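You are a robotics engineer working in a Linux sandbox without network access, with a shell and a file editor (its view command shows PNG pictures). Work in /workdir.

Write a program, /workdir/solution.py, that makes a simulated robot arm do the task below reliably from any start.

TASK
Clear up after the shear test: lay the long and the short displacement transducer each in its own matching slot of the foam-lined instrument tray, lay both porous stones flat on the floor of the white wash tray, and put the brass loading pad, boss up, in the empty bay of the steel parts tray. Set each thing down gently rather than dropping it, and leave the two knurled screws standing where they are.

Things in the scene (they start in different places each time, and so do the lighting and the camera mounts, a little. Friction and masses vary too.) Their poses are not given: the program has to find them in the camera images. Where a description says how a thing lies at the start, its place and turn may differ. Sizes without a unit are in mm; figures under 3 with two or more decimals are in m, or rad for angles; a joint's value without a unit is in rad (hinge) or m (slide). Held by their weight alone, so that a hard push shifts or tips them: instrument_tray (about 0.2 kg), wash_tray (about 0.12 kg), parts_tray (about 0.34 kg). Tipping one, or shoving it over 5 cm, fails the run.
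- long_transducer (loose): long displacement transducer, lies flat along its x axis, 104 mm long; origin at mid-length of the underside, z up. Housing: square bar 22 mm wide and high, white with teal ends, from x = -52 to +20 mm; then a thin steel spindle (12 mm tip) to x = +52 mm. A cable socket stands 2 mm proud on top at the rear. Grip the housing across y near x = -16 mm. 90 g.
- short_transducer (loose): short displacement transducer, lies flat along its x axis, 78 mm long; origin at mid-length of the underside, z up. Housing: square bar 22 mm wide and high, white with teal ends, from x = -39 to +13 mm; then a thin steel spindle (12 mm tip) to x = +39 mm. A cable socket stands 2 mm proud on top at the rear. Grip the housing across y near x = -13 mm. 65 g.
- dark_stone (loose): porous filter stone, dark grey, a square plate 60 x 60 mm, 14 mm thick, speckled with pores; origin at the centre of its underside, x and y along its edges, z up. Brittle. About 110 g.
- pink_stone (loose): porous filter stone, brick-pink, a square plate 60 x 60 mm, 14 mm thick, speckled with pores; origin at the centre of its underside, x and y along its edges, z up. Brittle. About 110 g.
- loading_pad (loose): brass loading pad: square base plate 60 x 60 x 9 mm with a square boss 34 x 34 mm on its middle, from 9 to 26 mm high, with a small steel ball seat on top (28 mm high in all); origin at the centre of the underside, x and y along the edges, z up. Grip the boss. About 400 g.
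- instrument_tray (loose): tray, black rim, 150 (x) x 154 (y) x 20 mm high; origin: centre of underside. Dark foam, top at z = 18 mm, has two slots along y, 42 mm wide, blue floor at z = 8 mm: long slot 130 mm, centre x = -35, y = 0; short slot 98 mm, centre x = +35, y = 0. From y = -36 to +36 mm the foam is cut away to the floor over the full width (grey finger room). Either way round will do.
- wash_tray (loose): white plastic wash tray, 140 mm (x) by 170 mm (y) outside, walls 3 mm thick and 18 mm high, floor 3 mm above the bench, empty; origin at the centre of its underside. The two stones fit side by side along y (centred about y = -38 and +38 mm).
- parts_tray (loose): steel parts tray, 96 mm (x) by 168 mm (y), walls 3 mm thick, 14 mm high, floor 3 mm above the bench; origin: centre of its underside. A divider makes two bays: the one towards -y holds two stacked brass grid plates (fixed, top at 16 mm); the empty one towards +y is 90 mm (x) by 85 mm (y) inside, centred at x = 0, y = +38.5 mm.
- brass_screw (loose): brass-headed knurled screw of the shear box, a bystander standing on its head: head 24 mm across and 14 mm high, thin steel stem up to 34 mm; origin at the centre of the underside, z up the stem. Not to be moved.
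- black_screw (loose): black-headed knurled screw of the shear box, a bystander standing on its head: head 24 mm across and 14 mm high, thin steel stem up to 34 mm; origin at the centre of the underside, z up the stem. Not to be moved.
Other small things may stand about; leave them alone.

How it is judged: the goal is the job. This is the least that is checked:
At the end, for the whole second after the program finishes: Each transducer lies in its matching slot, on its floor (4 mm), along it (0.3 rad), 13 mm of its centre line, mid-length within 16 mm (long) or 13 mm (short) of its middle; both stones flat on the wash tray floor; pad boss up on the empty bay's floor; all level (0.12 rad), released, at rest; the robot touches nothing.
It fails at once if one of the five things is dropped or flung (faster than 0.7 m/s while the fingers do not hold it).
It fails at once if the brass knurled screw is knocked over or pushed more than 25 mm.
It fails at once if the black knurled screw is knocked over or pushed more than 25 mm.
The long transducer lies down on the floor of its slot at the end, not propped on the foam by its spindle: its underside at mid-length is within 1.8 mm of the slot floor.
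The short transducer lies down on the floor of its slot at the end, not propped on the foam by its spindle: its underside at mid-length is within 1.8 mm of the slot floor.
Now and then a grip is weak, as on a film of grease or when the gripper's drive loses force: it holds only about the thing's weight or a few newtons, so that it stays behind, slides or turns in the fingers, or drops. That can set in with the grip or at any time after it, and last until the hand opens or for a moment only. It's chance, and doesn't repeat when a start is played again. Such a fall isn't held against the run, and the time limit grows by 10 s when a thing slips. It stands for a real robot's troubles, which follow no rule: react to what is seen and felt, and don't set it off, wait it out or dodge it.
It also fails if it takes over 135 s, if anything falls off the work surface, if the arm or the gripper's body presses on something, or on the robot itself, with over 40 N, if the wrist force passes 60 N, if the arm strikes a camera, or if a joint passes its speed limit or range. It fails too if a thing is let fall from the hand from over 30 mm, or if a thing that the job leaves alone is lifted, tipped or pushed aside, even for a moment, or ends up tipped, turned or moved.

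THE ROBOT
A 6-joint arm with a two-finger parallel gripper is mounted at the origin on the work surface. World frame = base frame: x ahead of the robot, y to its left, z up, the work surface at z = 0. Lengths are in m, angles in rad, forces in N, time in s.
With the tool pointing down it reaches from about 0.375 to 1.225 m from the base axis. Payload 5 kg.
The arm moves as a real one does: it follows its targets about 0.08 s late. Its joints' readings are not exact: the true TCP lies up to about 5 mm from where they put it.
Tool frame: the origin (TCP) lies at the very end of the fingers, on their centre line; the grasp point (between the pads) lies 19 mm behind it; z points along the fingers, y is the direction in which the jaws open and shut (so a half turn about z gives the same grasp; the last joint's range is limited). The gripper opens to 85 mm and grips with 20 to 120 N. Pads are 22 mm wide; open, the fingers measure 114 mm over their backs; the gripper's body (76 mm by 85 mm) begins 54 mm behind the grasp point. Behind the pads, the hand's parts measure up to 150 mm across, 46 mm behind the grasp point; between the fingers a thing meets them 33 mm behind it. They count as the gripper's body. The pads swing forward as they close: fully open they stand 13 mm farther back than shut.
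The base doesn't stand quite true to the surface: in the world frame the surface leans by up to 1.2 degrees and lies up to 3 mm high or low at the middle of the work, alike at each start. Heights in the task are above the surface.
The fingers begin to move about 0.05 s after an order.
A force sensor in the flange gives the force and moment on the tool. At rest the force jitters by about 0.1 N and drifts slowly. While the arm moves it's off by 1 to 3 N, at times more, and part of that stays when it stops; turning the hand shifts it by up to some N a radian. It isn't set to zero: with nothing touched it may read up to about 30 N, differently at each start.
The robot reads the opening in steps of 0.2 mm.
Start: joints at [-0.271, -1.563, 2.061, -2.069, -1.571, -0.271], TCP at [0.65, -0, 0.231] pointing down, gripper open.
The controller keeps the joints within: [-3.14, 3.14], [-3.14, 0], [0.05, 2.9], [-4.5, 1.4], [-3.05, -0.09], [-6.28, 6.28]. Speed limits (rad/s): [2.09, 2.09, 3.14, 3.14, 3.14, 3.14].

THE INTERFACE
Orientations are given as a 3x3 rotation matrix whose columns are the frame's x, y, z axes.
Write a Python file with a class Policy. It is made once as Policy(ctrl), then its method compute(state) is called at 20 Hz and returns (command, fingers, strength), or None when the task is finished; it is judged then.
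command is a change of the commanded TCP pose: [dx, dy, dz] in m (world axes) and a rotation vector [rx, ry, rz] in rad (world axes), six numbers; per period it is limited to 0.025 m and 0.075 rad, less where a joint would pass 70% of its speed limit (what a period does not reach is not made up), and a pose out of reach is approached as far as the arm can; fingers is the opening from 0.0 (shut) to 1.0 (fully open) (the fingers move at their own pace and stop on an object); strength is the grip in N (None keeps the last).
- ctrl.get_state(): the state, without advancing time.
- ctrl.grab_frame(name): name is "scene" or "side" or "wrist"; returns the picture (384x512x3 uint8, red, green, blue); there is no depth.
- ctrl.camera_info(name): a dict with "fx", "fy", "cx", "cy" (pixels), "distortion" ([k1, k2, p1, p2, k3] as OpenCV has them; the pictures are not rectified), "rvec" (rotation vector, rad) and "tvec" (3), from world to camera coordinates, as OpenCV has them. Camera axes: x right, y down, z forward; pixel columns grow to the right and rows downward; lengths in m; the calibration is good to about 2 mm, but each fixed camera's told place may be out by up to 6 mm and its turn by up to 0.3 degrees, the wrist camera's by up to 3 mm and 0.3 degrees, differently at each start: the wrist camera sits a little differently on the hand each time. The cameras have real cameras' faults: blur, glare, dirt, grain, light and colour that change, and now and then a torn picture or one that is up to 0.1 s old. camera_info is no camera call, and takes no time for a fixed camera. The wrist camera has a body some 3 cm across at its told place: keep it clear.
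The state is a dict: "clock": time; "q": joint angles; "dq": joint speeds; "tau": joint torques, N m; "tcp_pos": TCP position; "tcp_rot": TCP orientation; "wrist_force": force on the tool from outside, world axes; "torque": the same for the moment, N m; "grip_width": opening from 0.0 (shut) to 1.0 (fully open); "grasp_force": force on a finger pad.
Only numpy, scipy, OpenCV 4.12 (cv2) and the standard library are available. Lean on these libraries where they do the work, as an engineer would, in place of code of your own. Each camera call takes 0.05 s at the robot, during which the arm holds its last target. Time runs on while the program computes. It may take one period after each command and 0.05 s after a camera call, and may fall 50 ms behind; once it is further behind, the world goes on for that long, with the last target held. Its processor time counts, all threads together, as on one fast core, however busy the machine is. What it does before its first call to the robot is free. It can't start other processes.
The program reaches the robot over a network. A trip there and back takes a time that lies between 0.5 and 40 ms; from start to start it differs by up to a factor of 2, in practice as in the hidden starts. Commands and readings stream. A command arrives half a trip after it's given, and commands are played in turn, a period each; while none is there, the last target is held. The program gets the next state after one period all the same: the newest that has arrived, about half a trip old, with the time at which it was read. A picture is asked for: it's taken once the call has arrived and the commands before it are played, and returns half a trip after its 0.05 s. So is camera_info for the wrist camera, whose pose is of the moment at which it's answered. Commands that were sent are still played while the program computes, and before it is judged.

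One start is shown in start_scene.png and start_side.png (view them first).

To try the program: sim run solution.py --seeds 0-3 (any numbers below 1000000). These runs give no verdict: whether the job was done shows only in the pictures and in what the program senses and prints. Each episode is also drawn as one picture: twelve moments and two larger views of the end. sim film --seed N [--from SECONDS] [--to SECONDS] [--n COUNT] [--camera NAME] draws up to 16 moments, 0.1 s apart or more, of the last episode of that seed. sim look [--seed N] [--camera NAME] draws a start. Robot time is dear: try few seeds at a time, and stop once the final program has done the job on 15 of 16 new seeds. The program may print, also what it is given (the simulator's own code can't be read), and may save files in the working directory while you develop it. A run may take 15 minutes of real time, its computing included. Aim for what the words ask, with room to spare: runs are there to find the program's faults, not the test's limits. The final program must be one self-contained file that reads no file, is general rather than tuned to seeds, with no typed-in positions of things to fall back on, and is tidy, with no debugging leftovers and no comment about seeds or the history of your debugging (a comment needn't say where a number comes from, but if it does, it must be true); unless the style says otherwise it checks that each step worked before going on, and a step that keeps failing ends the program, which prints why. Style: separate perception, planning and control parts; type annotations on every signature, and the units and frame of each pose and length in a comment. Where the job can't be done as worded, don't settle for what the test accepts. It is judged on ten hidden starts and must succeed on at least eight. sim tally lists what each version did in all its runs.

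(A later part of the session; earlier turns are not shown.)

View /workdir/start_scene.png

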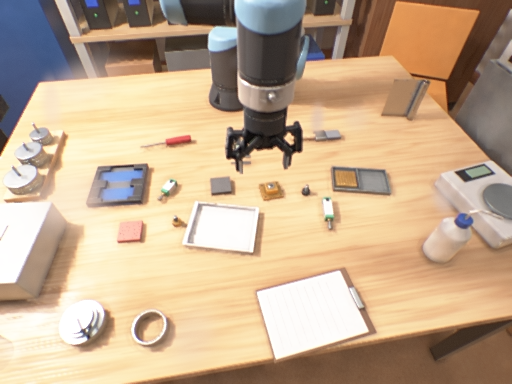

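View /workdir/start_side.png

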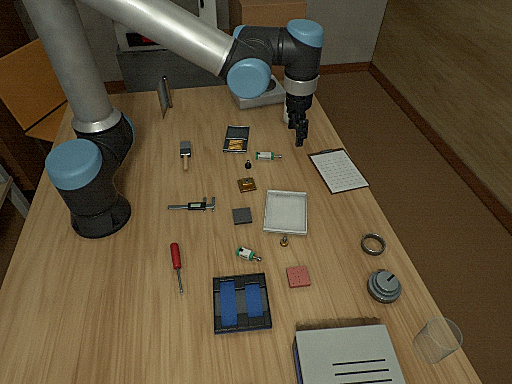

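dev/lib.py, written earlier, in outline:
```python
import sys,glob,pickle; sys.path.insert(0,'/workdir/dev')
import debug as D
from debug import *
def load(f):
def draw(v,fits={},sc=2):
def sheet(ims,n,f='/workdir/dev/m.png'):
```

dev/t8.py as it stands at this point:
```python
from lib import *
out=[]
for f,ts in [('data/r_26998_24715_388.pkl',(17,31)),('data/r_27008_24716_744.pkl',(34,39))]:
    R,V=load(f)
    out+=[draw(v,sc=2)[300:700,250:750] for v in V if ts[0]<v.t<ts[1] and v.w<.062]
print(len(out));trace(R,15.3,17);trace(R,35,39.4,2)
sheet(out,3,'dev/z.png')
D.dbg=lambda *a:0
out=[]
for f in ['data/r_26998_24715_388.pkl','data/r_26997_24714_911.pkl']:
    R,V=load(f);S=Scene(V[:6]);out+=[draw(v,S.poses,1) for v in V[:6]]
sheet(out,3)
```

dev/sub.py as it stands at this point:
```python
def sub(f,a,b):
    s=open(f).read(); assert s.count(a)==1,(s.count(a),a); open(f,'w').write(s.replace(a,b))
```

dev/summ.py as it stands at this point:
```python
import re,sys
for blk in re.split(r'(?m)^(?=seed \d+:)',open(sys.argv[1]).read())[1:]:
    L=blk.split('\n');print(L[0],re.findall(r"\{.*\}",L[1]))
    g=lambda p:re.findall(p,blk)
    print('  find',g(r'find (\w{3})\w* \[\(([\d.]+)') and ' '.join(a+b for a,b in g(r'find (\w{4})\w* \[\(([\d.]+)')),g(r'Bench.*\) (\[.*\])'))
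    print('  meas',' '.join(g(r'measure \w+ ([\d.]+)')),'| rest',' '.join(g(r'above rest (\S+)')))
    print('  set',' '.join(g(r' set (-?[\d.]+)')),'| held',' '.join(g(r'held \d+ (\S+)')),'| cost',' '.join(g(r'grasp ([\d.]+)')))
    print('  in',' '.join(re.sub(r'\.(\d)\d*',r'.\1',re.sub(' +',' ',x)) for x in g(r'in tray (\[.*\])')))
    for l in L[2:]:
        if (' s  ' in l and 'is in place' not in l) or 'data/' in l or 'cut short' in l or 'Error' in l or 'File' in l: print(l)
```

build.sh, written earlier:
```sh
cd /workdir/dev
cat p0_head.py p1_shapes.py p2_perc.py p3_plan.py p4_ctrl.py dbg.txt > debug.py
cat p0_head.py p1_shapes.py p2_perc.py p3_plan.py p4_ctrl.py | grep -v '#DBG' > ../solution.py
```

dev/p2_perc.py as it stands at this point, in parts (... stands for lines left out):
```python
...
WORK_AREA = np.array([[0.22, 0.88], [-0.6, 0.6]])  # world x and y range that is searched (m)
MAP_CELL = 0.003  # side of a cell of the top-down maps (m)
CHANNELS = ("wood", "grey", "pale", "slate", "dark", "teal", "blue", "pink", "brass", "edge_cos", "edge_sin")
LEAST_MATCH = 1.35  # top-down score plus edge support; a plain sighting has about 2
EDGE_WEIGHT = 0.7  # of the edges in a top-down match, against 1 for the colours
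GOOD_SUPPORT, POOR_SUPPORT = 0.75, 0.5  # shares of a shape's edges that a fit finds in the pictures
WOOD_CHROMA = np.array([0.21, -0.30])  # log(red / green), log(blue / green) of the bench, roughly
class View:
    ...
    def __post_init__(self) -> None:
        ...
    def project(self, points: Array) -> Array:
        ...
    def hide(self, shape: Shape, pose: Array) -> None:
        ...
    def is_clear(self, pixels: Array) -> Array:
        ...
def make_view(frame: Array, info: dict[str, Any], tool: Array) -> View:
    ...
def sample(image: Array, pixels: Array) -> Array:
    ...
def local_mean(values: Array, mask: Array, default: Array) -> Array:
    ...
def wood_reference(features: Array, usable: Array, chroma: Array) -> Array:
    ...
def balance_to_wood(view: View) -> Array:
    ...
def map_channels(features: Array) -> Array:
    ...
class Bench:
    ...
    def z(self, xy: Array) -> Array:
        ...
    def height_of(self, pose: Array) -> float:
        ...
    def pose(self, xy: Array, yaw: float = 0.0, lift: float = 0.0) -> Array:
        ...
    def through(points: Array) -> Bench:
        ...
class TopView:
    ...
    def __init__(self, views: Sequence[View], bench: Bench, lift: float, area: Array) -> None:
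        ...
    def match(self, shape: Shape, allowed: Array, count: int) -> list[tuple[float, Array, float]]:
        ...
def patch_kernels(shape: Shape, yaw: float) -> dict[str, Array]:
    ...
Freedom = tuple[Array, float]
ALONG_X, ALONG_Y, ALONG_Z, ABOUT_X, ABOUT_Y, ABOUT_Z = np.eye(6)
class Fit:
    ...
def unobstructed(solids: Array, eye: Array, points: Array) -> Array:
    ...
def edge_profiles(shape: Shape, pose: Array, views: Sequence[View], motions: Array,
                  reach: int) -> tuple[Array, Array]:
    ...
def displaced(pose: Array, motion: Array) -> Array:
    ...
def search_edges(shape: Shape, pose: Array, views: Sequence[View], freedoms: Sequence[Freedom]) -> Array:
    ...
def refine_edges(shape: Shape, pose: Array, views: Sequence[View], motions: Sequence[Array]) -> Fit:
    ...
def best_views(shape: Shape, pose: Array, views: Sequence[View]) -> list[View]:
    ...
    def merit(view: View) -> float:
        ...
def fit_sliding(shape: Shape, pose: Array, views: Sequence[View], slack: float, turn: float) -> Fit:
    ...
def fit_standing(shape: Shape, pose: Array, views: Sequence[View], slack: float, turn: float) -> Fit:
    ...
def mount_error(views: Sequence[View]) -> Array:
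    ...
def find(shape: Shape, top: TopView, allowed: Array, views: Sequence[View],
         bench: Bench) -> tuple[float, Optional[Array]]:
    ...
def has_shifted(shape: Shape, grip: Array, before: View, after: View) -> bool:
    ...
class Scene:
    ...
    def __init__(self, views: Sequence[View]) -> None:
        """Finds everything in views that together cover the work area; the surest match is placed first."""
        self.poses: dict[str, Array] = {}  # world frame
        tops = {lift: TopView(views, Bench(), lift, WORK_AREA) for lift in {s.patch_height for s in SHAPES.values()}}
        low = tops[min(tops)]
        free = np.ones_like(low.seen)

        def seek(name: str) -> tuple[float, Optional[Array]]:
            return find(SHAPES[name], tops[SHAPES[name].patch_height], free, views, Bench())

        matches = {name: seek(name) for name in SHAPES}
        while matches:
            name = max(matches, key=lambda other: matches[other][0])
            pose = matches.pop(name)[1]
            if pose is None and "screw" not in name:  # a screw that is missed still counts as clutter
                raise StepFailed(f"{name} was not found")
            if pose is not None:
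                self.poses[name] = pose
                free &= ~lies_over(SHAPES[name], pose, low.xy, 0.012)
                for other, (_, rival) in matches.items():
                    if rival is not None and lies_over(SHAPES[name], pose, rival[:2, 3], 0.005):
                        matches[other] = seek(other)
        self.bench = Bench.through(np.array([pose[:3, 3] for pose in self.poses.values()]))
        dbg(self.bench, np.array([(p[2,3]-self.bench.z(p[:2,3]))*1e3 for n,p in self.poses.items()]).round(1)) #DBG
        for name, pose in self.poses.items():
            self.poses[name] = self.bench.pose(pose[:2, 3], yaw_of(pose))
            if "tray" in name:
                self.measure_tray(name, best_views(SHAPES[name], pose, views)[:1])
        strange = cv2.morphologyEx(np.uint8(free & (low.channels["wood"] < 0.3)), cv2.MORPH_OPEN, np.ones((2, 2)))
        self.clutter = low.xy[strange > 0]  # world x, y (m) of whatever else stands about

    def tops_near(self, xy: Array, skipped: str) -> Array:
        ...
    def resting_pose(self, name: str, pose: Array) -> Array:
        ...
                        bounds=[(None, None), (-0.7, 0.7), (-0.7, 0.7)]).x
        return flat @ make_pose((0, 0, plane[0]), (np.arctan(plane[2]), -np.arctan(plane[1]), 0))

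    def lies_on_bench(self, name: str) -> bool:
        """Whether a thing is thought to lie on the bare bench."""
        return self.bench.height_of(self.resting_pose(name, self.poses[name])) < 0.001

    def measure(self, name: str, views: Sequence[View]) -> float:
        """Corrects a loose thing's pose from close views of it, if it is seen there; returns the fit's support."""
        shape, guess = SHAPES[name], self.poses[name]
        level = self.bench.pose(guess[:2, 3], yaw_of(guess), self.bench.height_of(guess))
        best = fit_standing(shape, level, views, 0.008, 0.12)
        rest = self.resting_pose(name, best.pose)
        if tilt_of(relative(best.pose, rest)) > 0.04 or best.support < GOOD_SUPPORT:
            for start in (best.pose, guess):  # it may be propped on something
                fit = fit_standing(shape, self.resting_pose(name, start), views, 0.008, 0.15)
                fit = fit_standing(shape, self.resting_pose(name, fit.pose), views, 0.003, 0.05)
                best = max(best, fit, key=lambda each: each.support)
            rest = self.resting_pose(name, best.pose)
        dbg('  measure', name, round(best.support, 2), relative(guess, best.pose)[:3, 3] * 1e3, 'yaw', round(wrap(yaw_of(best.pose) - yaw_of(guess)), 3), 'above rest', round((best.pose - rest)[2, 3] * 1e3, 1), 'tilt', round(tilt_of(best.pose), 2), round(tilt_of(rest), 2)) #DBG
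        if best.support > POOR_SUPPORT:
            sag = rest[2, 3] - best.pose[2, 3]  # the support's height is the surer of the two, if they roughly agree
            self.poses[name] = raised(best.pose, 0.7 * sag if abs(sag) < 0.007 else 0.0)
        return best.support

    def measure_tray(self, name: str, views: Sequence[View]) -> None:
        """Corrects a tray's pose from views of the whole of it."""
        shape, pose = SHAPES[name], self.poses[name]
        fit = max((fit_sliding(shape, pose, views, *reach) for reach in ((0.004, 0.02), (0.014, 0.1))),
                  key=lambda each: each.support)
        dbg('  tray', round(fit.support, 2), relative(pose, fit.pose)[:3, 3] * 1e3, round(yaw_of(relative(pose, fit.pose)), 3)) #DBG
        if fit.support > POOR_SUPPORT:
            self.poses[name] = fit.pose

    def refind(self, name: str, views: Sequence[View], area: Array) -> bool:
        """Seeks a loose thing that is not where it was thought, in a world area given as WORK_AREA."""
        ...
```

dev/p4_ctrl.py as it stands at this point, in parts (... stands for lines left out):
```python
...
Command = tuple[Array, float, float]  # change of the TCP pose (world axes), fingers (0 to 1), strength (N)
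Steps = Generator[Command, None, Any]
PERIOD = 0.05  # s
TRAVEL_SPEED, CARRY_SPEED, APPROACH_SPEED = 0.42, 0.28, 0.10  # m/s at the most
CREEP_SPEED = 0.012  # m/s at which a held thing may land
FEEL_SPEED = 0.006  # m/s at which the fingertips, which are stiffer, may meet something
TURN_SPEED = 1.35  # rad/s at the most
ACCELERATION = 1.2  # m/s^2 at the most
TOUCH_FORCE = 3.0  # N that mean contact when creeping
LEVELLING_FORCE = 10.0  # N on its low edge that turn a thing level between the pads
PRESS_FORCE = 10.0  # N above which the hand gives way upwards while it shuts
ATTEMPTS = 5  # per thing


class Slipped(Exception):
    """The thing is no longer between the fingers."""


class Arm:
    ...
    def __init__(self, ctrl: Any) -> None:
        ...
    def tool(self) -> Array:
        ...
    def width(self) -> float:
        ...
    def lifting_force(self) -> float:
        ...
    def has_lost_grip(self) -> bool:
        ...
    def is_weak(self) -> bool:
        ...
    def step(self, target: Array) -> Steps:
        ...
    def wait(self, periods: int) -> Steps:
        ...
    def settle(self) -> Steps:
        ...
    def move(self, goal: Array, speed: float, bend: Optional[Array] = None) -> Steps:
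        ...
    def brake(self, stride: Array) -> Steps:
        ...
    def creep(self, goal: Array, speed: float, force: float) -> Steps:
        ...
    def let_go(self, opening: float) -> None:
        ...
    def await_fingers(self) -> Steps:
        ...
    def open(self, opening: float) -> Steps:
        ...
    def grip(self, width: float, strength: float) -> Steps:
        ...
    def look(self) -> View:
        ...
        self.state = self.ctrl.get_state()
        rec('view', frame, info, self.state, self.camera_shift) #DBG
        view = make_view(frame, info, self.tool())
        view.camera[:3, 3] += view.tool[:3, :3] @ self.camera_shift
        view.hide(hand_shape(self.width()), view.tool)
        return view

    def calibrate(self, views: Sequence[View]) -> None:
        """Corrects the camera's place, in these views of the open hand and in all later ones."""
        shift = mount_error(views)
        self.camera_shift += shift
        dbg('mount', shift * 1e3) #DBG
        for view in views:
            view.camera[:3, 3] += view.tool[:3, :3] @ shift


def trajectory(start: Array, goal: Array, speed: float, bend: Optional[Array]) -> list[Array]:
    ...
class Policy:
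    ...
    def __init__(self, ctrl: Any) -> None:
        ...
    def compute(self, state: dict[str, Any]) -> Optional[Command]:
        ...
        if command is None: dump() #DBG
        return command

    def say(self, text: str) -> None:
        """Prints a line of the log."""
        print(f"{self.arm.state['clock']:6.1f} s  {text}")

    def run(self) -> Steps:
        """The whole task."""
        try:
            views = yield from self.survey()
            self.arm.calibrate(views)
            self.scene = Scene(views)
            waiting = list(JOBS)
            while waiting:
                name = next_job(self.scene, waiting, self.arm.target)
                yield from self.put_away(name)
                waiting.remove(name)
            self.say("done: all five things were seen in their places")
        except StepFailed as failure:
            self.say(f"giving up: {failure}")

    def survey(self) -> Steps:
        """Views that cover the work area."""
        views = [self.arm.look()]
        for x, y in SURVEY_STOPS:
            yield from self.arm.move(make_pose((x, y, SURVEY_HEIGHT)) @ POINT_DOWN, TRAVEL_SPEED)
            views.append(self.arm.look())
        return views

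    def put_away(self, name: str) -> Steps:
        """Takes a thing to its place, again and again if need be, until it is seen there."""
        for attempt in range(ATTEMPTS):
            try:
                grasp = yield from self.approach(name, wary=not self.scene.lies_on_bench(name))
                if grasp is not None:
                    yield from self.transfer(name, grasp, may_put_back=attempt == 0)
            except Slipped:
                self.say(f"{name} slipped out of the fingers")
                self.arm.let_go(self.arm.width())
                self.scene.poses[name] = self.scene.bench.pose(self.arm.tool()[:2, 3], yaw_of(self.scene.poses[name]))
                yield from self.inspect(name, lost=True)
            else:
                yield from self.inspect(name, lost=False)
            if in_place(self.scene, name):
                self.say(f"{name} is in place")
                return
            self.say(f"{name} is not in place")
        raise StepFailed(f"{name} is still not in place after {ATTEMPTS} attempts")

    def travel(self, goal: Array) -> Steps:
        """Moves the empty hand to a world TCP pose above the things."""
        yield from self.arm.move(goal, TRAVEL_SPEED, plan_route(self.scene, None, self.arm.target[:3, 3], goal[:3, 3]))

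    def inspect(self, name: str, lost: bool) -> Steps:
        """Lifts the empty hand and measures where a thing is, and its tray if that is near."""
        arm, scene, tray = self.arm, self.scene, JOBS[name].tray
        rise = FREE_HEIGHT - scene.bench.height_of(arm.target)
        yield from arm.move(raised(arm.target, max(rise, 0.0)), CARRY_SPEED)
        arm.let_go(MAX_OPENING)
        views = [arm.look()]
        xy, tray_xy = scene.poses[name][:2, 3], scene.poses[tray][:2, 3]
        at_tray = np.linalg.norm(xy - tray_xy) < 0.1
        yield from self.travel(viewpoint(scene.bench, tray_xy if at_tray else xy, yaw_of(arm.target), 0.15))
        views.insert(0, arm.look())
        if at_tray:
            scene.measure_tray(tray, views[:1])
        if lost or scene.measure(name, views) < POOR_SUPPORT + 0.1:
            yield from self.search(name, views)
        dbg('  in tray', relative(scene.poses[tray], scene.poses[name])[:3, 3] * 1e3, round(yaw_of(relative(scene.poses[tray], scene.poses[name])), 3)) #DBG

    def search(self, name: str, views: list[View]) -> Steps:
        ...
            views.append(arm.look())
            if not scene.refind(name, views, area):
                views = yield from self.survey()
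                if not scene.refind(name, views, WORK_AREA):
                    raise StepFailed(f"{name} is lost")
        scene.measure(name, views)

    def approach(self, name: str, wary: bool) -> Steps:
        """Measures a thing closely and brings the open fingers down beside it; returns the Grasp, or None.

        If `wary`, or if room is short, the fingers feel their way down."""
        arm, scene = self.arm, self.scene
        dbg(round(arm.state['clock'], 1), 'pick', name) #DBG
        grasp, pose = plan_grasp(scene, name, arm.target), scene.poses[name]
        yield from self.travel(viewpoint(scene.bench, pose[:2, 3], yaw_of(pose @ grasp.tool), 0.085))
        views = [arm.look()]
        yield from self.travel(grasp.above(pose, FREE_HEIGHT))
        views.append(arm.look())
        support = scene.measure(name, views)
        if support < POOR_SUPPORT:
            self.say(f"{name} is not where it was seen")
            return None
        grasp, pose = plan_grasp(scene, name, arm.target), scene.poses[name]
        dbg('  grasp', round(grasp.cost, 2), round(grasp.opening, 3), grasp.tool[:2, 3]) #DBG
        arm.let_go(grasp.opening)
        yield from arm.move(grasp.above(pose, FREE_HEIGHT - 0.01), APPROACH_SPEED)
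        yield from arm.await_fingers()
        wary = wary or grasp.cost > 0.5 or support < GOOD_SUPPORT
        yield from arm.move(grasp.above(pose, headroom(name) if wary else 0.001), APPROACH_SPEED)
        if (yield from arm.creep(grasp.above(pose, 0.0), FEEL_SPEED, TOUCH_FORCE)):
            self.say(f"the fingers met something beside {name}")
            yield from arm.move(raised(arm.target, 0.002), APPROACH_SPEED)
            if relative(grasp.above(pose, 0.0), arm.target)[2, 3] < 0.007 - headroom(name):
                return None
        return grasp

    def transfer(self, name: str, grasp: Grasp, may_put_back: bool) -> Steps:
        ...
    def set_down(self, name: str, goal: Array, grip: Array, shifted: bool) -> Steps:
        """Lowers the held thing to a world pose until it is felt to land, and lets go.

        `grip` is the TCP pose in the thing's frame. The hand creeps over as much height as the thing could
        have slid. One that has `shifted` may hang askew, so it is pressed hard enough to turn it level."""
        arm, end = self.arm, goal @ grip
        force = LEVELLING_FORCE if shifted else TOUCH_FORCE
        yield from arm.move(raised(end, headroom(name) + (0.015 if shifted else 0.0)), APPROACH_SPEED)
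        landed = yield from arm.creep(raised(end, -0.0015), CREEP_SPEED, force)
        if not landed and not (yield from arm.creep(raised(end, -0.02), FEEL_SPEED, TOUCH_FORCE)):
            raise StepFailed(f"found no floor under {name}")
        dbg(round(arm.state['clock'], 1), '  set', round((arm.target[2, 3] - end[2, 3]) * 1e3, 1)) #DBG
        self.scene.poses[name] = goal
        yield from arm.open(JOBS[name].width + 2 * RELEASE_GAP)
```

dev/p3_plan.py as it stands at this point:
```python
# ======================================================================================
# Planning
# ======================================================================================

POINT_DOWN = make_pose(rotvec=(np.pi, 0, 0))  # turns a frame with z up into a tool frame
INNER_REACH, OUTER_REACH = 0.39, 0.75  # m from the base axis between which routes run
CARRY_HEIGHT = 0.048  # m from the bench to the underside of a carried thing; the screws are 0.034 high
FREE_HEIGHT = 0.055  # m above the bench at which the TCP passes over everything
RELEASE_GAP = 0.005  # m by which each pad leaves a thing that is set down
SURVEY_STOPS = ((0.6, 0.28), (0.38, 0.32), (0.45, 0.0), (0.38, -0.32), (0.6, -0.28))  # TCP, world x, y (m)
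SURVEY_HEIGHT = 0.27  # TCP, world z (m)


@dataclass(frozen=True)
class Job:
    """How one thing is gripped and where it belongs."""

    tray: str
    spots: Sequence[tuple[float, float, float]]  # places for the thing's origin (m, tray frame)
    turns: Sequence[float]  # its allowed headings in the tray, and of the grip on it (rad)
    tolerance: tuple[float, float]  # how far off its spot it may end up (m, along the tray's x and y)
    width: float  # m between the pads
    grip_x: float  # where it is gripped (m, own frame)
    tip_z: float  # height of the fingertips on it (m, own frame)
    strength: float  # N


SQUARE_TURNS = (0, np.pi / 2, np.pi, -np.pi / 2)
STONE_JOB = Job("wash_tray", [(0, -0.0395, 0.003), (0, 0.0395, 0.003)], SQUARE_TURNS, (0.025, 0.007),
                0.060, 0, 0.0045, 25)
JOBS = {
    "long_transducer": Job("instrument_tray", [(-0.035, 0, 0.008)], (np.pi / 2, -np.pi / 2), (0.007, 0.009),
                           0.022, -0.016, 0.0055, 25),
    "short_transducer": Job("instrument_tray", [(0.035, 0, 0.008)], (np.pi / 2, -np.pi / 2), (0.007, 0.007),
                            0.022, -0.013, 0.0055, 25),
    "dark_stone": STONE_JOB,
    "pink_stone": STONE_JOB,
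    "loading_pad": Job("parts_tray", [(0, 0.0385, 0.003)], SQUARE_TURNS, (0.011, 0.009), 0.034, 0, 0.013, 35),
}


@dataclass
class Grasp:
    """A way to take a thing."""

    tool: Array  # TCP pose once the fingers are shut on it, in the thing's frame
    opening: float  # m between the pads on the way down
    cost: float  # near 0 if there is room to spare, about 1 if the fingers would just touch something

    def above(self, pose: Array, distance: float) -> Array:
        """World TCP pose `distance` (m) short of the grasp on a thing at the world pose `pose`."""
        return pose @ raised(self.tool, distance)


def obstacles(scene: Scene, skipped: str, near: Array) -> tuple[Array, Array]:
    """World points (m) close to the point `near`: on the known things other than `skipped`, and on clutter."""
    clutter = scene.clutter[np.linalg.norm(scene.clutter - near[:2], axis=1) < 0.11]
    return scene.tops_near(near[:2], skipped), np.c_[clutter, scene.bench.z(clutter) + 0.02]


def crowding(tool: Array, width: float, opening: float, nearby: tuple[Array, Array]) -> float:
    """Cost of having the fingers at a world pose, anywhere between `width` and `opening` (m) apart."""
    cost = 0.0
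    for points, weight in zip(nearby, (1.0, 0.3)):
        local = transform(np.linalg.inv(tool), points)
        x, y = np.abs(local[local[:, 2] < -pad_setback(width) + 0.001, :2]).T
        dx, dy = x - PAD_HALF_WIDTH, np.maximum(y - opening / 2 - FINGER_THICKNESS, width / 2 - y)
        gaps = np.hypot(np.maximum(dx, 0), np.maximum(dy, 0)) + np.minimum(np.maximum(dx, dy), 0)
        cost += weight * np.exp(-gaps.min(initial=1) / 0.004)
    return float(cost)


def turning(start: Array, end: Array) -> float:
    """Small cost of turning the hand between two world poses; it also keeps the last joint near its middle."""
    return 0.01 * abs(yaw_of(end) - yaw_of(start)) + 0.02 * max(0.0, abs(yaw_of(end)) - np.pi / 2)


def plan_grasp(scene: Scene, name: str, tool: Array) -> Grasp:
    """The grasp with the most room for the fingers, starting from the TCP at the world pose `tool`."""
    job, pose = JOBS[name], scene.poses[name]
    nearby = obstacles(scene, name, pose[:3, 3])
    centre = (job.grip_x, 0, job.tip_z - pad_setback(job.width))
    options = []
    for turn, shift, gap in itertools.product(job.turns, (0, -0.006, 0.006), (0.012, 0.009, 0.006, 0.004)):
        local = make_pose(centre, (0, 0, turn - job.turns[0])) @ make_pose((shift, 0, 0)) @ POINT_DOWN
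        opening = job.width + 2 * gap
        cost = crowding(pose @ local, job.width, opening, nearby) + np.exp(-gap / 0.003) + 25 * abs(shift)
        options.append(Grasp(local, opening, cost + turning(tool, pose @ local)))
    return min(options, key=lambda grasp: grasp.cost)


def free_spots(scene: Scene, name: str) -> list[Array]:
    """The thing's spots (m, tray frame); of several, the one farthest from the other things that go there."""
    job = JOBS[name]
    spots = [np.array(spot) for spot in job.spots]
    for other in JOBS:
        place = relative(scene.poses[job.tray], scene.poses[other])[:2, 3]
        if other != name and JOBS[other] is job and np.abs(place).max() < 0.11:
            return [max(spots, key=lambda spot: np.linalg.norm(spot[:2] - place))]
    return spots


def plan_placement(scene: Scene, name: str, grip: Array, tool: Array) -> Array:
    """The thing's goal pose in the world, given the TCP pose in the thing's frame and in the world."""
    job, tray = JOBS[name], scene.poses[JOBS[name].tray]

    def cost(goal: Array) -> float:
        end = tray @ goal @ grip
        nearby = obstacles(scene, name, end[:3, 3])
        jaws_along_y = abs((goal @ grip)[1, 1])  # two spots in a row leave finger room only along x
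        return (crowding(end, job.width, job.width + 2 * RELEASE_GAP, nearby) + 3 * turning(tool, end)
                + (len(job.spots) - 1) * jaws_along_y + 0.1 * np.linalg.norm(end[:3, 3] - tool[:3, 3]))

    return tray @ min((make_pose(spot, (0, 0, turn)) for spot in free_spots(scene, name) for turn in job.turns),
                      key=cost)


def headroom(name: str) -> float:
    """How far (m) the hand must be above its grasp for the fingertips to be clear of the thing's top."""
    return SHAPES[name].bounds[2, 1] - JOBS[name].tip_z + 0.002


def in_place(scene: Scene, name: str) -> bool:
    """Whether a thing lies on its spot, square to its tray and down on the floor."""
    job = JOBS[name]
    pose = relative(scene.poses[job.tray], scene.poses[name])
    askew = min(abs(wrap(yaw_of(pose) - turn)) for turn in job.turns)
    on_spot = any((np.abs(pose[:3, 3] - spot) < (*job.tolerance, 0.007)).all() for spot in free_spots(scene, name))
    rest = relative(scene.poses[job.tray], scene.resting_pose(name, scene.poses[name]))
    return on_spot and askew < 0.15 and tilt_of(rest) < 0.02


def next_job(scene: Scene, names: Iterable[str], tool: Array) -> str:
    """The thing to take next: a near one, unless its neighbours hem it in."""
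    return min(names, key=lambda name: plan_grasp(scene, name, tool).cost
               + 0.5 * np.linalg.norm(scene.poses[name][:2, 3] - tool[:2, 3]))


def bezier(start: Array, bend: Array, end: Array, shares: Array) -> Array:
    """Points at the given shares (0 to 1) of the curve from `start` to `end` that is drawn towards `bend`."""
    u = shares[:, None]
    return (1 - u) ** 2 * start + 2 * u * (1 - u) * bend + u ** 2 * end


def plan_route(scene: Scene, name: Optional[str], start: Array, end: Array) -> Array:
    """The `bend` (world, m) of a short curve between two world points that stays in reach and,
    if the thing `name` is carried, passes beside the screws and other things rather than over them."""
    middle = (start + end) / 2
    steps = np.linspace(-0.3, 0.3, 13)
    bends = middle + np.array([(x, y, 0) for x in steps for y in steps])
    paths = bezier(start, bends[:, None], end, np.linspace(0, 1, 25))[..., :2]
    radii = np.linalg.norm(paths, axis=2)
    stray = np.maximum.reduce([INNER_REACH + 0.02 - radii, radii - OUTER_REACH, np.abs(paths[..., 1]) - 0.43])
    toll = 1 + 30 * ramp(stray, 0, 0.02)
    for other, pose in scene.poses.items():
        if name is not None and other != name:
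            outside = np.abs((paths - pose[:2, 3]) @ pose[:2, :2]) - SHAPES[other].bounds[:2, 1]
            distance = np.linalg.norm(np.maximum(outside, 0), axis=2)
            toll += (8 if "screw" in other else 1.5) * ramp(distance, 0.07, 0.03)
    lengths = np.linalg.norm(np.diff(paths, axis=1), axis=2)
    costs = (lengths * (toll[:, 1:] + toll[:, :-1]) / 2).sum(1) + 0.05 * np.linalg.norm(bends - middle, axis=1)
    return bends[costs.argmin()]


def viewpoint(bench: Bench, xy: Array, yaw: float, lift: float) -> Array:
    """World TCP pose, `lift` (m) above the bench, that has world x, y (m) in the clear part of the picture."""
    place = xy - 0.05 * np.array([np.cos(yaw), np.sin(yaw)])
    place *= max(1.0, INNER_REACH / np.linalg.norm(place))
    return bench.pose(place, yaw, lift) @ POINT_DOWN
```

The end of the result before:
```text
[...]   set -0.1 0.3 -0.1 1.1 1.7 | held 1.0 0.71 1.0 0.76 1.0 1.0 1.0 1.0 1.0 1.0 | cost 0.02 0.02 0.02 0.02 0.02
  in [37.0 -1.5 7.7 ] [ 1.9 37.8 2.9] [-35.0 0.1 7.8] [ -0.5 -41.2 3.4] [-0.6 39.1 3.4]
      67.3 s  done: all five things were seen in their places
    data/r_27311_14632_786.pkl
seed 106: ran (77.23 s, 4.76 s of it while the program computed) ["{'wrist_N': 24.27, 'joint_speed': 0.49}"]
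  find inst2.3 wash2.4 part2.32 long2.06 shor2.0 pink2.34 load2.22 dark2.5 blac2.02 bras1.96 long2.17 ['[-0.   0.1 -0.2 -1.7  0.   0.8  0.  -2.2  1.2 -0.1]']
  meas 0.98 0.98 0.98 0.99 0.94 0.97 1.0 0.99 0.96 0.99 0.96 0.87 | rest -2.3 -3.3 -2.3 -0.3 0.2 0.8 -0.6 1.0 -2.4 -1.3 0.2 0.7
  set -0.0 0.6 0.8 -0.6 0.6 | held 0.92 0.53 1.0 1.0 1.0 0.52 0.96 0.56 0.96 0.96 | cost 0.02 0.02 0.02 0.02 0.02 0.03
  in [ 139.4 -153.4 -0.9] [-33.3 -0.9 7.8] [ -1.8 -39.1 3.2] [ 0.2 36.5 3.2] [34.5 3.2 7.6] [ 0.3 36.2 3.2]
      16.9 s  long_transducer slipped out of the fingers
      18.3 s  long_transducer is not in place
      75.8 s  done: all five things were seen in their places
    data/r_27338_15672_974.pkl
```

```bash
cd /workdir; grep -A28 -m1 'Bench' dev/out.txt | cut -c1-150; cat > dev/t8.py <<'E'
from lib import *
R,V=load('data/r_27254_2791_386.pkl');D.dbg=lambda *a:0;S=Scene(V[:6]);D.dbg=print
out=[]
vs=[v for v in V if 22<v.t<24.1][::-1];S.measure_tray('wash_tray',vs[:1]);out+=[draw(v,{'wash_tray':S.poses['wash_tray']}) for v in vs[:2]]
vs=[v for v in V if 70<v.t<71.7][::-1];S.measure_tray('wash_tray',vs[:1])
for t in(0,):
    S.poses['dark_stone']=S.poses['wash_tray']@make_pose((0,.0395,.003));S.measure('dark_stone',vs)
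out+=[draw(v,S.poses) for v in vs[:2]]
sheet(out,2)
E
python3 dev/t8.py
```

View /workdir/dev/m.png

```text
    Bench(height=np.float64(-0.004916368039174988), slope=array([ 0.007, -0.012])) [ 0.2 -0.1 12.9  1.8 -1.4  1.6 -1.   0.4 -0.8 -0.3]
      tray 1.0 [ 0.03  -0.051  0.   ] 0.003
      tray 0.82 [-2.123 -1.387  0.   ] 0.001
      tray 0.96 [ 0.831 -0.149  0.   ] 0.004
    7.3 pick pink_stone
      measure pink_stone 0.88 [-2.363 -2.388  0.855] yaw 0.007 above rest 0.9 tilt 0.01 0.01
      grasp 0.02 0.084 [0. 0.]
      gripped 59.0 26.2
      held 24 0.92
      held 24 0.92
    22.1   set -1.2
      tray 0.93 [-1.69   6.489 -0.   ] -0.001
      measure pink_stone 0.81 [-0.184 -0.722  0.627] yaw -0.0 above rest 0.6 tilt 0.01 0.01
      in tray [  1.54  -46.705   3.188] 0.001
      24.0 s  pink_stone is not in place
    24.0 pick pink_stone
      measure pink_stone 0.84 [ 0.04  -0.038  0.803] yaw 0.002 above rest 1.0 tilt 0.01 0.01
      grasp 0.1 0.078 [0. 0.]
      gripped 59.0 25.1
      held 23 0.91
    33.0   set -2.5
      tray 0.94 [ 0.523  0.37  -0.   ] 0.002
      measure pink_stone 0.8 [0.03  0.134 0.84 ] yaw -0.003 above rest 0.8 tilt 0.01 0.01
      in tray [ -0.582 -39.728   3.252] -0.005
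      35.0 s  pink_stone is in place
    35.0 pick short_transducer
      measure short_transducer 0.99 [ 0.209 -1.255 -3.55 ] yaw 0.022 above rest -3.6 tilt 0.01 0.01
      grasp 0.03 0.046 [-0.013  0.   ]
      gripped 21.8 2.2
  tray 0.93 [-1.69   6.489 -0.   ] -0.001
  tray 0.93 [ 0.566  0.477 -0.   ] 0.002
  measure dark_stone 0.72 [-0.531 -2.039  8.833] yaw -0.012 above rest 8.8 tilt 0.01 0.01
```

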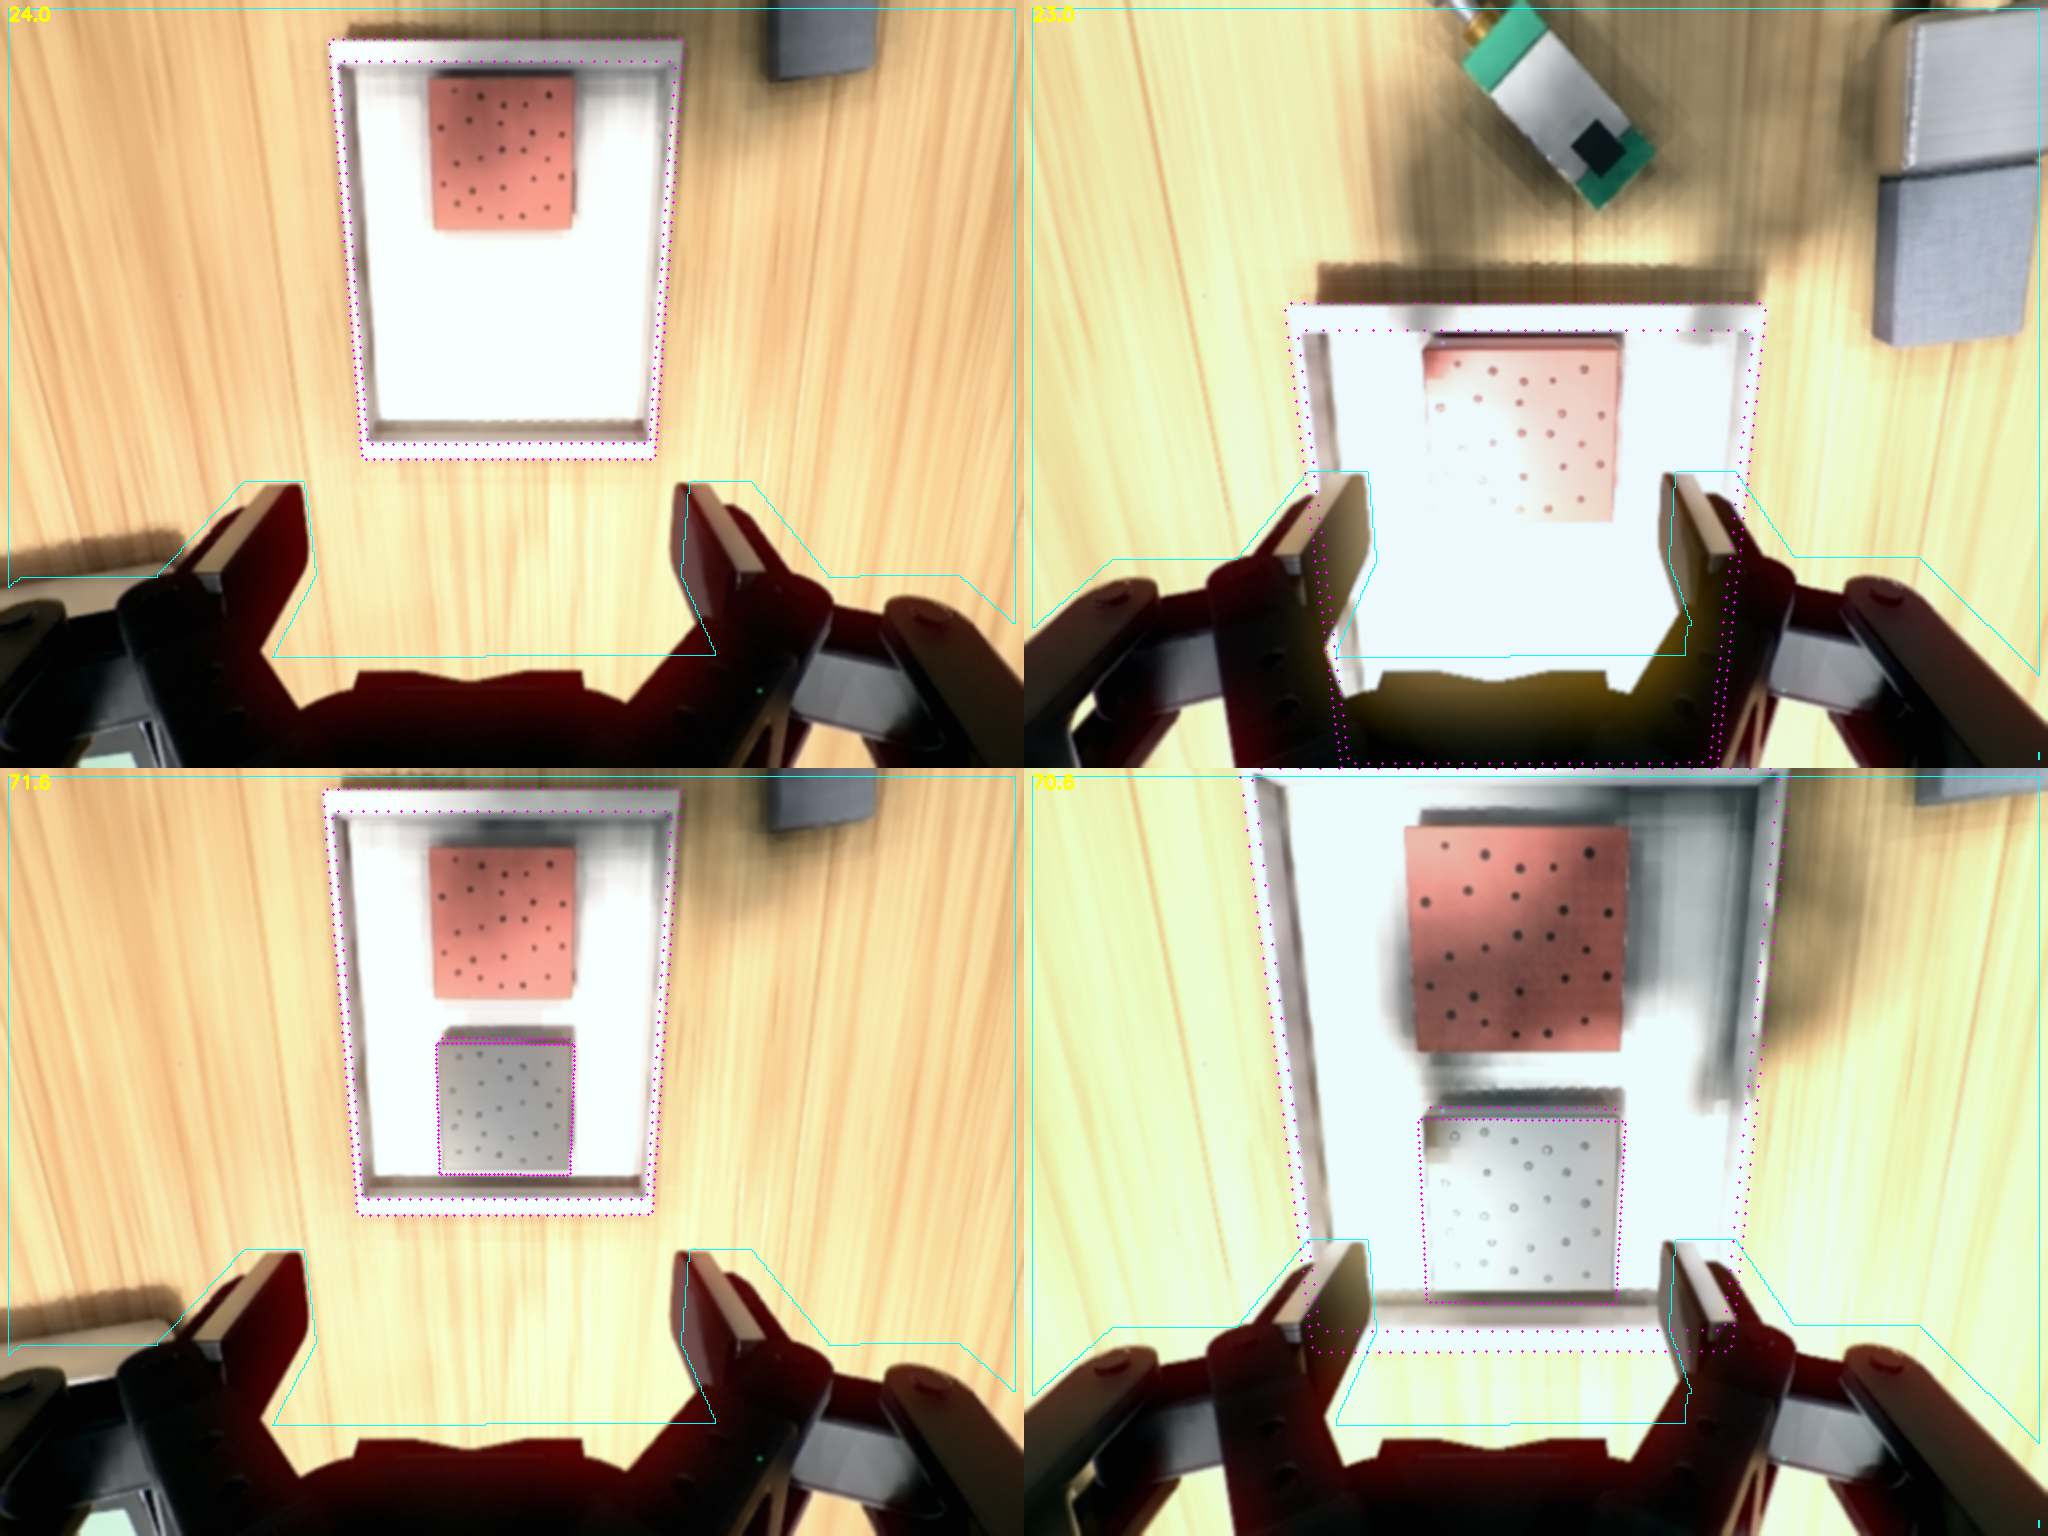

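```bash
cd /workdir/dev; cat >> sub.py <<'E'
def cut(f,a,b,new):
    s=open(f).read();i=s.index(a);j=s.index(b,i) if b else len(s);open(f,'w').write(s[:i]+new+s[j:])
E
python3 - <<'E'
from sub import *
f='p2_perc.py'
sub(f,"""        dbg('  measure', name,""","""        if abs(rest[2, 3] - best.pose[2, 3]) > 0.005:  # things do not hover, unless on something unknown
            lowered = fit_sliding(shape, raised(best.pose, rest[2, 3] - best.pose[2, 3]), views, 0.006, 0.05)
            if lowered.support > best.support - 0.15:
                best = lowered
        dbg('  measure', name,""")
sub(f,'''views: Sequence[View]) -> None:
        """Corrects a tray's pose from views of the whole of it."""''','''views: Sequence[View]) -> float:
        """Corrects a tray's pose from views of the whole of it; returns the fit's support."""''')
sub(f,"""            self.poses[name] = fit.pose

""","""            self.poses[name] = fit.pose
        return fit.support

""")
sub(f,"""        for name, pose in self.poses.items():
            self.poses[name] = self.bench.pose(pose[:2, 3], yaw_of(pose))
            if "tray" in name:
                self.measure_tray(name, best_views(SHAPES[name], pose, views)[:1])
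""","""        self.doubtful: list[str] = []  # trays that need a closer look
        for name, pose in self.poses.items():
            self.poses[name] = self.bench.pose(pose[:2, 3], yaw_of(pose))
            if "tray" in name:
                support = self.measure_tray(name, best_views(SHAPES[name], pose, views)[:1])
                if support < 0.9 or abs(self.bench.height_of(pose)) > 0.005:
                    self.doubtful.append(name)
""")
f='p3_plan.py'
sub(f,"""    on_spot = any((np.abs(pose[:3, 3] - spot) < (*job.tolerance, 0.007)).all() for spot in free_spots(scene, name))
    rest = relative(scene.poses[job.tray], scene.resting_pose(name, scene.poses[name]))
    return on_spot and askew < 0.15 and tilt_of(rest) < 0.02""","""    if askew > 0.15 or not any((np.abs(pose[:3, 3] - spot) < (*job.tolerance, 0.007)).all() for spot in job.spots):
        return False
    rest = relative(scene.poses[job.tray], scene.resting_pose(name, scene.poses[name]))
    return tilt_of(rest) < 0.02 and abs(rest[2, 3] - job.spots[0][2]) < 0.001""")
sub(f,'''    """The thing to take next: a near one, unless its neighbours hem it in."""
    return min(names, key=lambda name: plan_grasp(scene, name, tool).cost
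''','''    """The thing to take next: one that lies on something else, or a near one that is not hemmed in."""
    return min(names, key=lambda name: 10 * scene.lies_on_bench(name) + plan_grasp(scene, name, tool).cost
''')
sub(f,"RELEASE_GAP =","RIM_CLEARANCE = 0.017  # m above its goal at which a thing is still higher than any tray's rim\nRELEASE_GAP =")
f='p4_ctrl.py'
sub(f,"raised(end, headroom(name) + (0.015 if shifted else 0.0))","raised(end, max(headroom(name), RIM_CLEARANCE) + (0.012 if shifted else 0.0))")
cut(f,"    def run(","    def travel(",'''    def run(self) -> Steps:
        """The whole task."""
        try:
            yield from self.find_everything()
            attempts = dict.fromkeys(JOBS, 0)
            while waiting := [name for name in JOBS if not in_place(self.scene, name)]:
                name = next_job(self.scene, waiting, self.arm.target)
                if attempts[name] == ATTEMPTS:
                    raise StepFailed(f"{name} is still not in place after {ATTEMPTS} attempts")
                yield from self.put_away(name, first_try=attempts[name] == 0)
                attempts[name] += 1
                self.say(f"{name} is {'in' if in_place(self.scene, name) else 'not in'} place")
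            self.say("done: all five things were seen in their places")
        except StepFailed as failure:
            self.say(f"giving up: {failure}")

    def survey(self, offset: Sequence[float] = (0, 0, 0)) -> Steps:
        """Returns views that cover the work area, from the survey's stops moved by `offset` (m, world frame)."""
        self.arm.let_go(MAX_OPENING)
        views = [self.arm.look()]
        for x, y in SURVEY_STOPS:
            yield from self.arm.move(make_pose(np.add((x, y, SURVEY_HEIGHT), offset)) @ POINT_DOWN, TRAVEL_SPEED)
            views.append(self.arm.look())
        return views

    def find_everything(self) -> Steps:
        """Calibrates the camera and builds the scene."""
        views = yield from self.survey()
        self.arm.calibrate(views)
        try:
            self.scene = Scene(views)
        except StepFailed as failure:
            self.say(f"{failure}: looking again")
            self.scene = Scene(views + (yield from self.survey((0.05, 0.06, 0.04))))
        for tray in self.scene.doubtful:
            yield from self.travel(viewpoint(self.scene.bench, self.scene.poses[tray][:2, 3], 0.0, INSPECTION_HEIGHT))
            if self.scene.measure_tray(tray, [self.arm.look()]) < POOR_SUPPORT:
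                raise StepFailed(f"{tray} is not where it was seen")

    def put_away(self, name: str, first_try: bool) -> Steps:
        """One attempt to take a thing to its place, and a look at where it has ended up."""
        lost = False
        try:
            grasp = yield from self.approach(name)
            if grasp is not None:
                yield from self.transfer(name, grasp, may_put_back=first_try)
        except Slipped:
            self.say(f"{name} slipped out of the fingers")
            self.arm.let_go(self.arm.width())
            self.scene.poses[name] = self.scene.bench.pose(self.arm.tool()[:2, 3], yaw_of(self.scene.poses[name]))
            lost = True
        yield from self.inspect(name, lost)

''')
sub(f,'''name: str, wary: bool) -> Steps:
        """Measures a thing closely and brings the open fingers down beside it; returns the Grasp, or None.

        If `wary`, or if room is short, the fingers feel their way down."""''','''name: str) -> Steps:
        """Measures a thing closely and brings the open fingers down beside it; returns the Grasp, or None.

        The fingers feel their way down if room is short or the thing's pose is in doubt."""''')
sub(f,"wary = wary or grasp.cost > 0.5 or support < GOOD_SUPPORT","wary = grasp.cost > 0.5 or support < GOOD_SUPPORT or not scene.lies_on_bench(name)")
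sub(f,"yaw_of(arm.target), 0.15))","yaw_of(arm.target), INSPECTION_HEIGHT))")
sub(f,"""            scene.measure_tray(tray, views[:1])
""","""            scene.measure_tray(tray, views[:1])
            for other in JOBS:
                if other != name and lies_over(SHAPES[tray], scene.poses[tray], scene.poses[other][:2, 3], 0.0):
                    scene.measure(other, views[:1])
""")
sub(f,"measures where a thing is, and its tray if that is near.","measures where a thing is and, if its tray is near, that and what is in it.")
sub(f,"ATTEMPTS = 5","ATTEMPTS = 6")
sub('p3_plan.py',"RIM_CLEARANCE =","INSPECTION_HEIGHT = 0.15  # m from the bench to the TCP at which a whole tray is in the picture\nRIM_CLEARANCE =")
E
cat > mis.txt <<'E'

_pp = plan_placement; _done = set(); _rng = np.random.default_rng()
def plan_placement(scene, name, grip, tool):
    goal = _pp(scene, name, grip, tool)
    if name in _done or len(_done) >= 3: return goal
    _done.add(name)
    for _ in range(200):
        g = goal @ make_pose((*_rng.uniform(-.04, .04, 2), 0), (0, 0, _rng.uniform(-.5, .5)))
        r = scene.resting_pose(name, g)
        if .1 < tilt_of(r) < .5: break
    print('  MIS s  ', name, relative(goal, g)[:2, 3], tilt_of(r))
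    MIS.add(name)
    return g
MIS = set(); _sd = Policy.set_down
def sd(self, name, goal, grip, shifted):
    if name not in MIS:
        return (yield from _sd(self, name, goal, grip, shifted))
    MIS.discard(name)
    yield from self.arm.move(raised(goal @ grip, .022), .1)
    yield from self.arm.creep(goal @ grip, .008, 3)
    yield from self.arm.open(JOBS[name].width + .012)
    raise Slipped
Policy.set_down = sd
E
echo 'cat debug.py mis.txt > mis.py' >> build.sh; sh build.sh; cd ..; sim run dev/mis.py --seeds 200-203 > dev/out.txt; python3 dev/summ.py dev/out.txt
```

```text
seed 200: ran (118.47 s, 7.0 s of it while the program computed) ["{'wrist_N': 21.13, 'joint_speed': 0.5}"]
  find inst2.44 wash2.38 part2.18 long2.02 shor1.9 pink2.27 load1.87 dark2.47 blac2.13 bras1.84 bras1.6 bras1.57 long1.86 load1.59 shor2.02 shor2.08 ['[ 3.5 -0.9  0.9  0.7 -0.5 -1.  -0.3 -0.1  1.1 -0.1]']
  meas 0.97 0.98 0.94 0.98 0.96 0.95 0.92 0.95 0.98 1.0 0.98 0.98 1.0 0.97 0.98 1.0 0.99 0.96 0.85 0.9 0.86 1.0 | rest -2.5 -2.4 -1.9 -2.0 -1.5 -0.2 -0.6 -1.1 -2.4 -2.2 -4.1 -2.0 -2.2 -2.4 -2.2 -3.2 -1.9 0.9 1.6 0.7 3.7 0.6
  set -0.0 0.4 0.5 1.1 1.2 | held 1.0 0.71 1.0 1.0 0.8 0.96 0.95 0.57 0.96 1.0 1.0 1.0 1.0 | cost 0.02 1.14 0.02 0.03 0.02 0.16 0.14 0.02 0.03
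  in [-35.9 32.7 11.8] [-34.3 0.1 7.3] [-10.5 18.5 10.2] [-0.4 38.5 2.6 ] [20.2 38.8 16.6] [19.4 38.4 17.4] [34.6 -0.0 7.4] [ 0.3 40.9 3.4] [ -0.1 -39.1 3.1]
      MIS s   long_transducer [-0.03  -0.003] 0.2001158273795761
      22.7 s  long_transducer slipped out of the fingers
      24.4 s  long_transducer is not in place
      MIS s   loading_pad [-0.023 -0.029] 0.1821267966195923
      47.1 s  loading_pad slipped out of the fingers
      48.8 s  loading_pad is not in place
      MIS s   short_transducer [-0.038 -0.014] 0.10009078933310857
      71.7 s  short_transducer slipped out of the fingers
      73.4 s  short_transducer is not in place
      81.0 s  short_transducer slipped out of the fingers
      82.2 s  short_transducer is not in place
     117.0 s  done: all five things were seen in their places
    data/r_27555_27743_269.pkl
seed 201: ran (116.36 s, 6.25 s of it while the program computed) ["{'wrist_N': 19.82, 'joint_speed': 0.53}"]
  find inst2.33 wash2.38 part2.42 long1.91 shor1.96 pink2.35 load2.2 dark2.39 blac1.96 bras1.91 shor1.98 pink2.25 load2.18 load2.17 ['[ -0.    0.8  -0.6  -0.    0.1   0.9  -0.7 -11.1  -0.2   0.1]']
  meas 0.99 0.98 0.95 1.0 0.92 0.89 0.93 1.0 0.96 0.98 0.98 0.98 0.98 0.99 0.94 1.0 0.77 0.98 1.0 0.98 | rest -1.8 -2.7 -1.2 -0.6 1.0 0.9 1.2 0.9 -1.0 -0.8 -2.1 -0.3 -2.1 0.5 -0.2 2.9 2.1 -3.0 1.0 -0.0
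  set 4.8 1.2 1.1 0.6 1.1 | held 1.0 0.67 0.82 1.0 0.96 1.0 1.0 0.48 0.92 1.0 0.96 0.89 0.72 | cost 0.02 0.25 0.03 0.02 0.02 0.02 0.02 0.02 0.02
  in [56.6 8.6 12.5] [32.7 0.3 7.8] [-33.9 71.3 18.2] [-0.6 40.2 3.2] [37.7 -3.5 14.9] [38.2 -3.8 14.9] [ 0.2 39.3 3.1] [ -0.5 -39.5 3.6] [-36.4 -3.5 7.9]
      MIS s   short_transducer [-0.013  0.021] 0.33185842381266856
      20.9 s  short_transducer slipped out of the fingers
      22.5 s  short_transducer is not in place
      MIS s   pink_stone [-0.032 -0.032] 0.36734756301538973
      45.4 s  pink_stone slipped out of the fingers
      47.0 s  pink_stone is not in place
      MIS s   loading_pad [-0.04  -0.036] 0.10773870414802367
      68.4 s  loading_pad slipped out of the fingers
      70.0 s  loading_pad is not in place
      77.2 s  loading_pad slipped out of the fingers
      78.5 s  loading_pad is not in place
     114.9 s  done: all five things were seen in their places
    data/r_27541_27745_60.pkl
seed 202: ran (117.39 s, 6.41 s of it while the program computed) ["{'wrist_N': 19.65, 'joint_speed': 0.53}"]
  find inst2.37 wash2.26 part2.39 long2.12 shor2.09 pink2.42 load2.14 dark2.46 blac2.11 bras1.83 load2.14 pink2.14 dark1.33 dark1.27 dark1.45 ['[ 0.5  1.5 -0.5  0.3 -0.1 -0.1 -0.1 -1.3  1.2 -0.8]']
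  meas 0.97 0.98 0.95 0.95 0.9 1.0 0.98 0.99 0.95 1.0 0.72 0.73 1.0 0.89 0.99 0.99 0.99 1.0 0.99 | rest -2.0 -0.8 0.0 -0.9 -0.8 -0.6 -0.9 -0.3 -0.4 1.1 -0.2 -0.5 0.9 -0.5 -2.8 -0.4 -2.4 -1.7 -0.4
  set 1.0 0.6 0.5 -0.1 0.5 | held 1.0 0.68 0.8 1.0 1.0 1.0 1.0 1.0 1.0 1.0 0.72 1.0 0.78 | cost 0.02 0.04 0.02 0.23 0.02 1.91 0.02 0.02
  in [-3.5 47.5 8.5] [ 1.5 41.5 2.7] [ 6.1 66.8 13.1] [-0.3 39.7 2.9] [-26.4 -56.2 11.0] [ -0.6 -39.5 2.8] [36.7 -1.5 7.8] [-34.7 0.1 7.8]
      MIS s   loading_pad [0.011 0.004] 0.14596411722073552
      22.4 s  loading_pad slipped out of the fingers
      24.1 s  loading_pad is not in place
      MIS s   pink_stone [0.005 0.028] 0.28600881430779096
      45.7 s  pink_stone slipped out of the fingers
      47.3 s  pink_stone is not in place
      MIS s   dark_stone [-0.029 -0.019] 0.27730983455269403
      67.4 s  dark_stone slipped out of the fingers
      78.6 s  dark_stone is not in place
     115.9 s  done: all five things were seen in their places
    data/r_27541_27748_965.pkl
seed 203: ran (112.82 s, 6.29 s of it while the program computed) ["{'wrist_N': 22.49, 'joint_speed': 0.49}"]
  find inst2.42 wash2.46 part2.41 long1.97 shor2.08 pink2.42 load2.13 dark2.39 blac2.06 bras1.79 bras1.68 shor2.01 dark1.44 long2.15 ['[-0.1  0.4 -0.6 -0.1  0.3  0.4  0.3 -0.8  0.3 -0.5]']
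  meas 0.98 1.0 0.99 1.0 1.0 0.55 0.52 0.79 0.78 0.86 0.98 0.98 0.99 0.99 1.0 0.98 0.99 0.95 0.93 0.81 0.98 | rest -3.1 -1.6 -1.1 -2.2 -0.3 -0.3 -0.1 0.5 1.6 0.5 -2.5 -0.0 -1.2 -2.0 -3.0 -0.9 -1.6 -0.7 -0.2 0.9 0.3
  set 5.9 0.6 -0.0 0.3 4.2 | held 1.0 0.7 0.94 1.0 1.0 1.0 1.0 0.94 0.92 0.96 0.84 1.0 0.96 | cost 0.02 0.37 0.02 0.27 1.07 0.02 0.53 0.03 0.02
  in [30.5 30.7 12.5] [34.4 0.4 7.3] [ -5.3 -60.7 11.7 ] [-18.5 -63.2 12.2] [ 0.1 -39.6 3.1] [-30.2 10.0 7.6] [-35.6 -0.4 7.7] [ 0.0 37.7 2.7] [ 0.0 36.3 3.1]
      MIS s   short_transducer [-0.036 -0.006] 0.27346897789587465
      20.6 s  short_transducer slipped out of the fingers
      22.2 s  short_transducer is not in place
      MIS s   dark_stone [-0.02  -0.024] 0.31653914980133185
      42.9 s  dark_stone slipped out of the fingers
      44.7 s  dark_stone is not in place
      48.9 s  the fingers met something beside dark_stone
      51.0 s  dark_stone is not in place
      MIS s   long_transducer [-0.012  0.006] 0.38384448061366266
      73.1 s  long_transducer slipped out of the fingers
      74.7 s  long_transducer is not in place
     111.4 s  done: all five things were seen in their places
    data/r_27536_27747_671.pkl
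```

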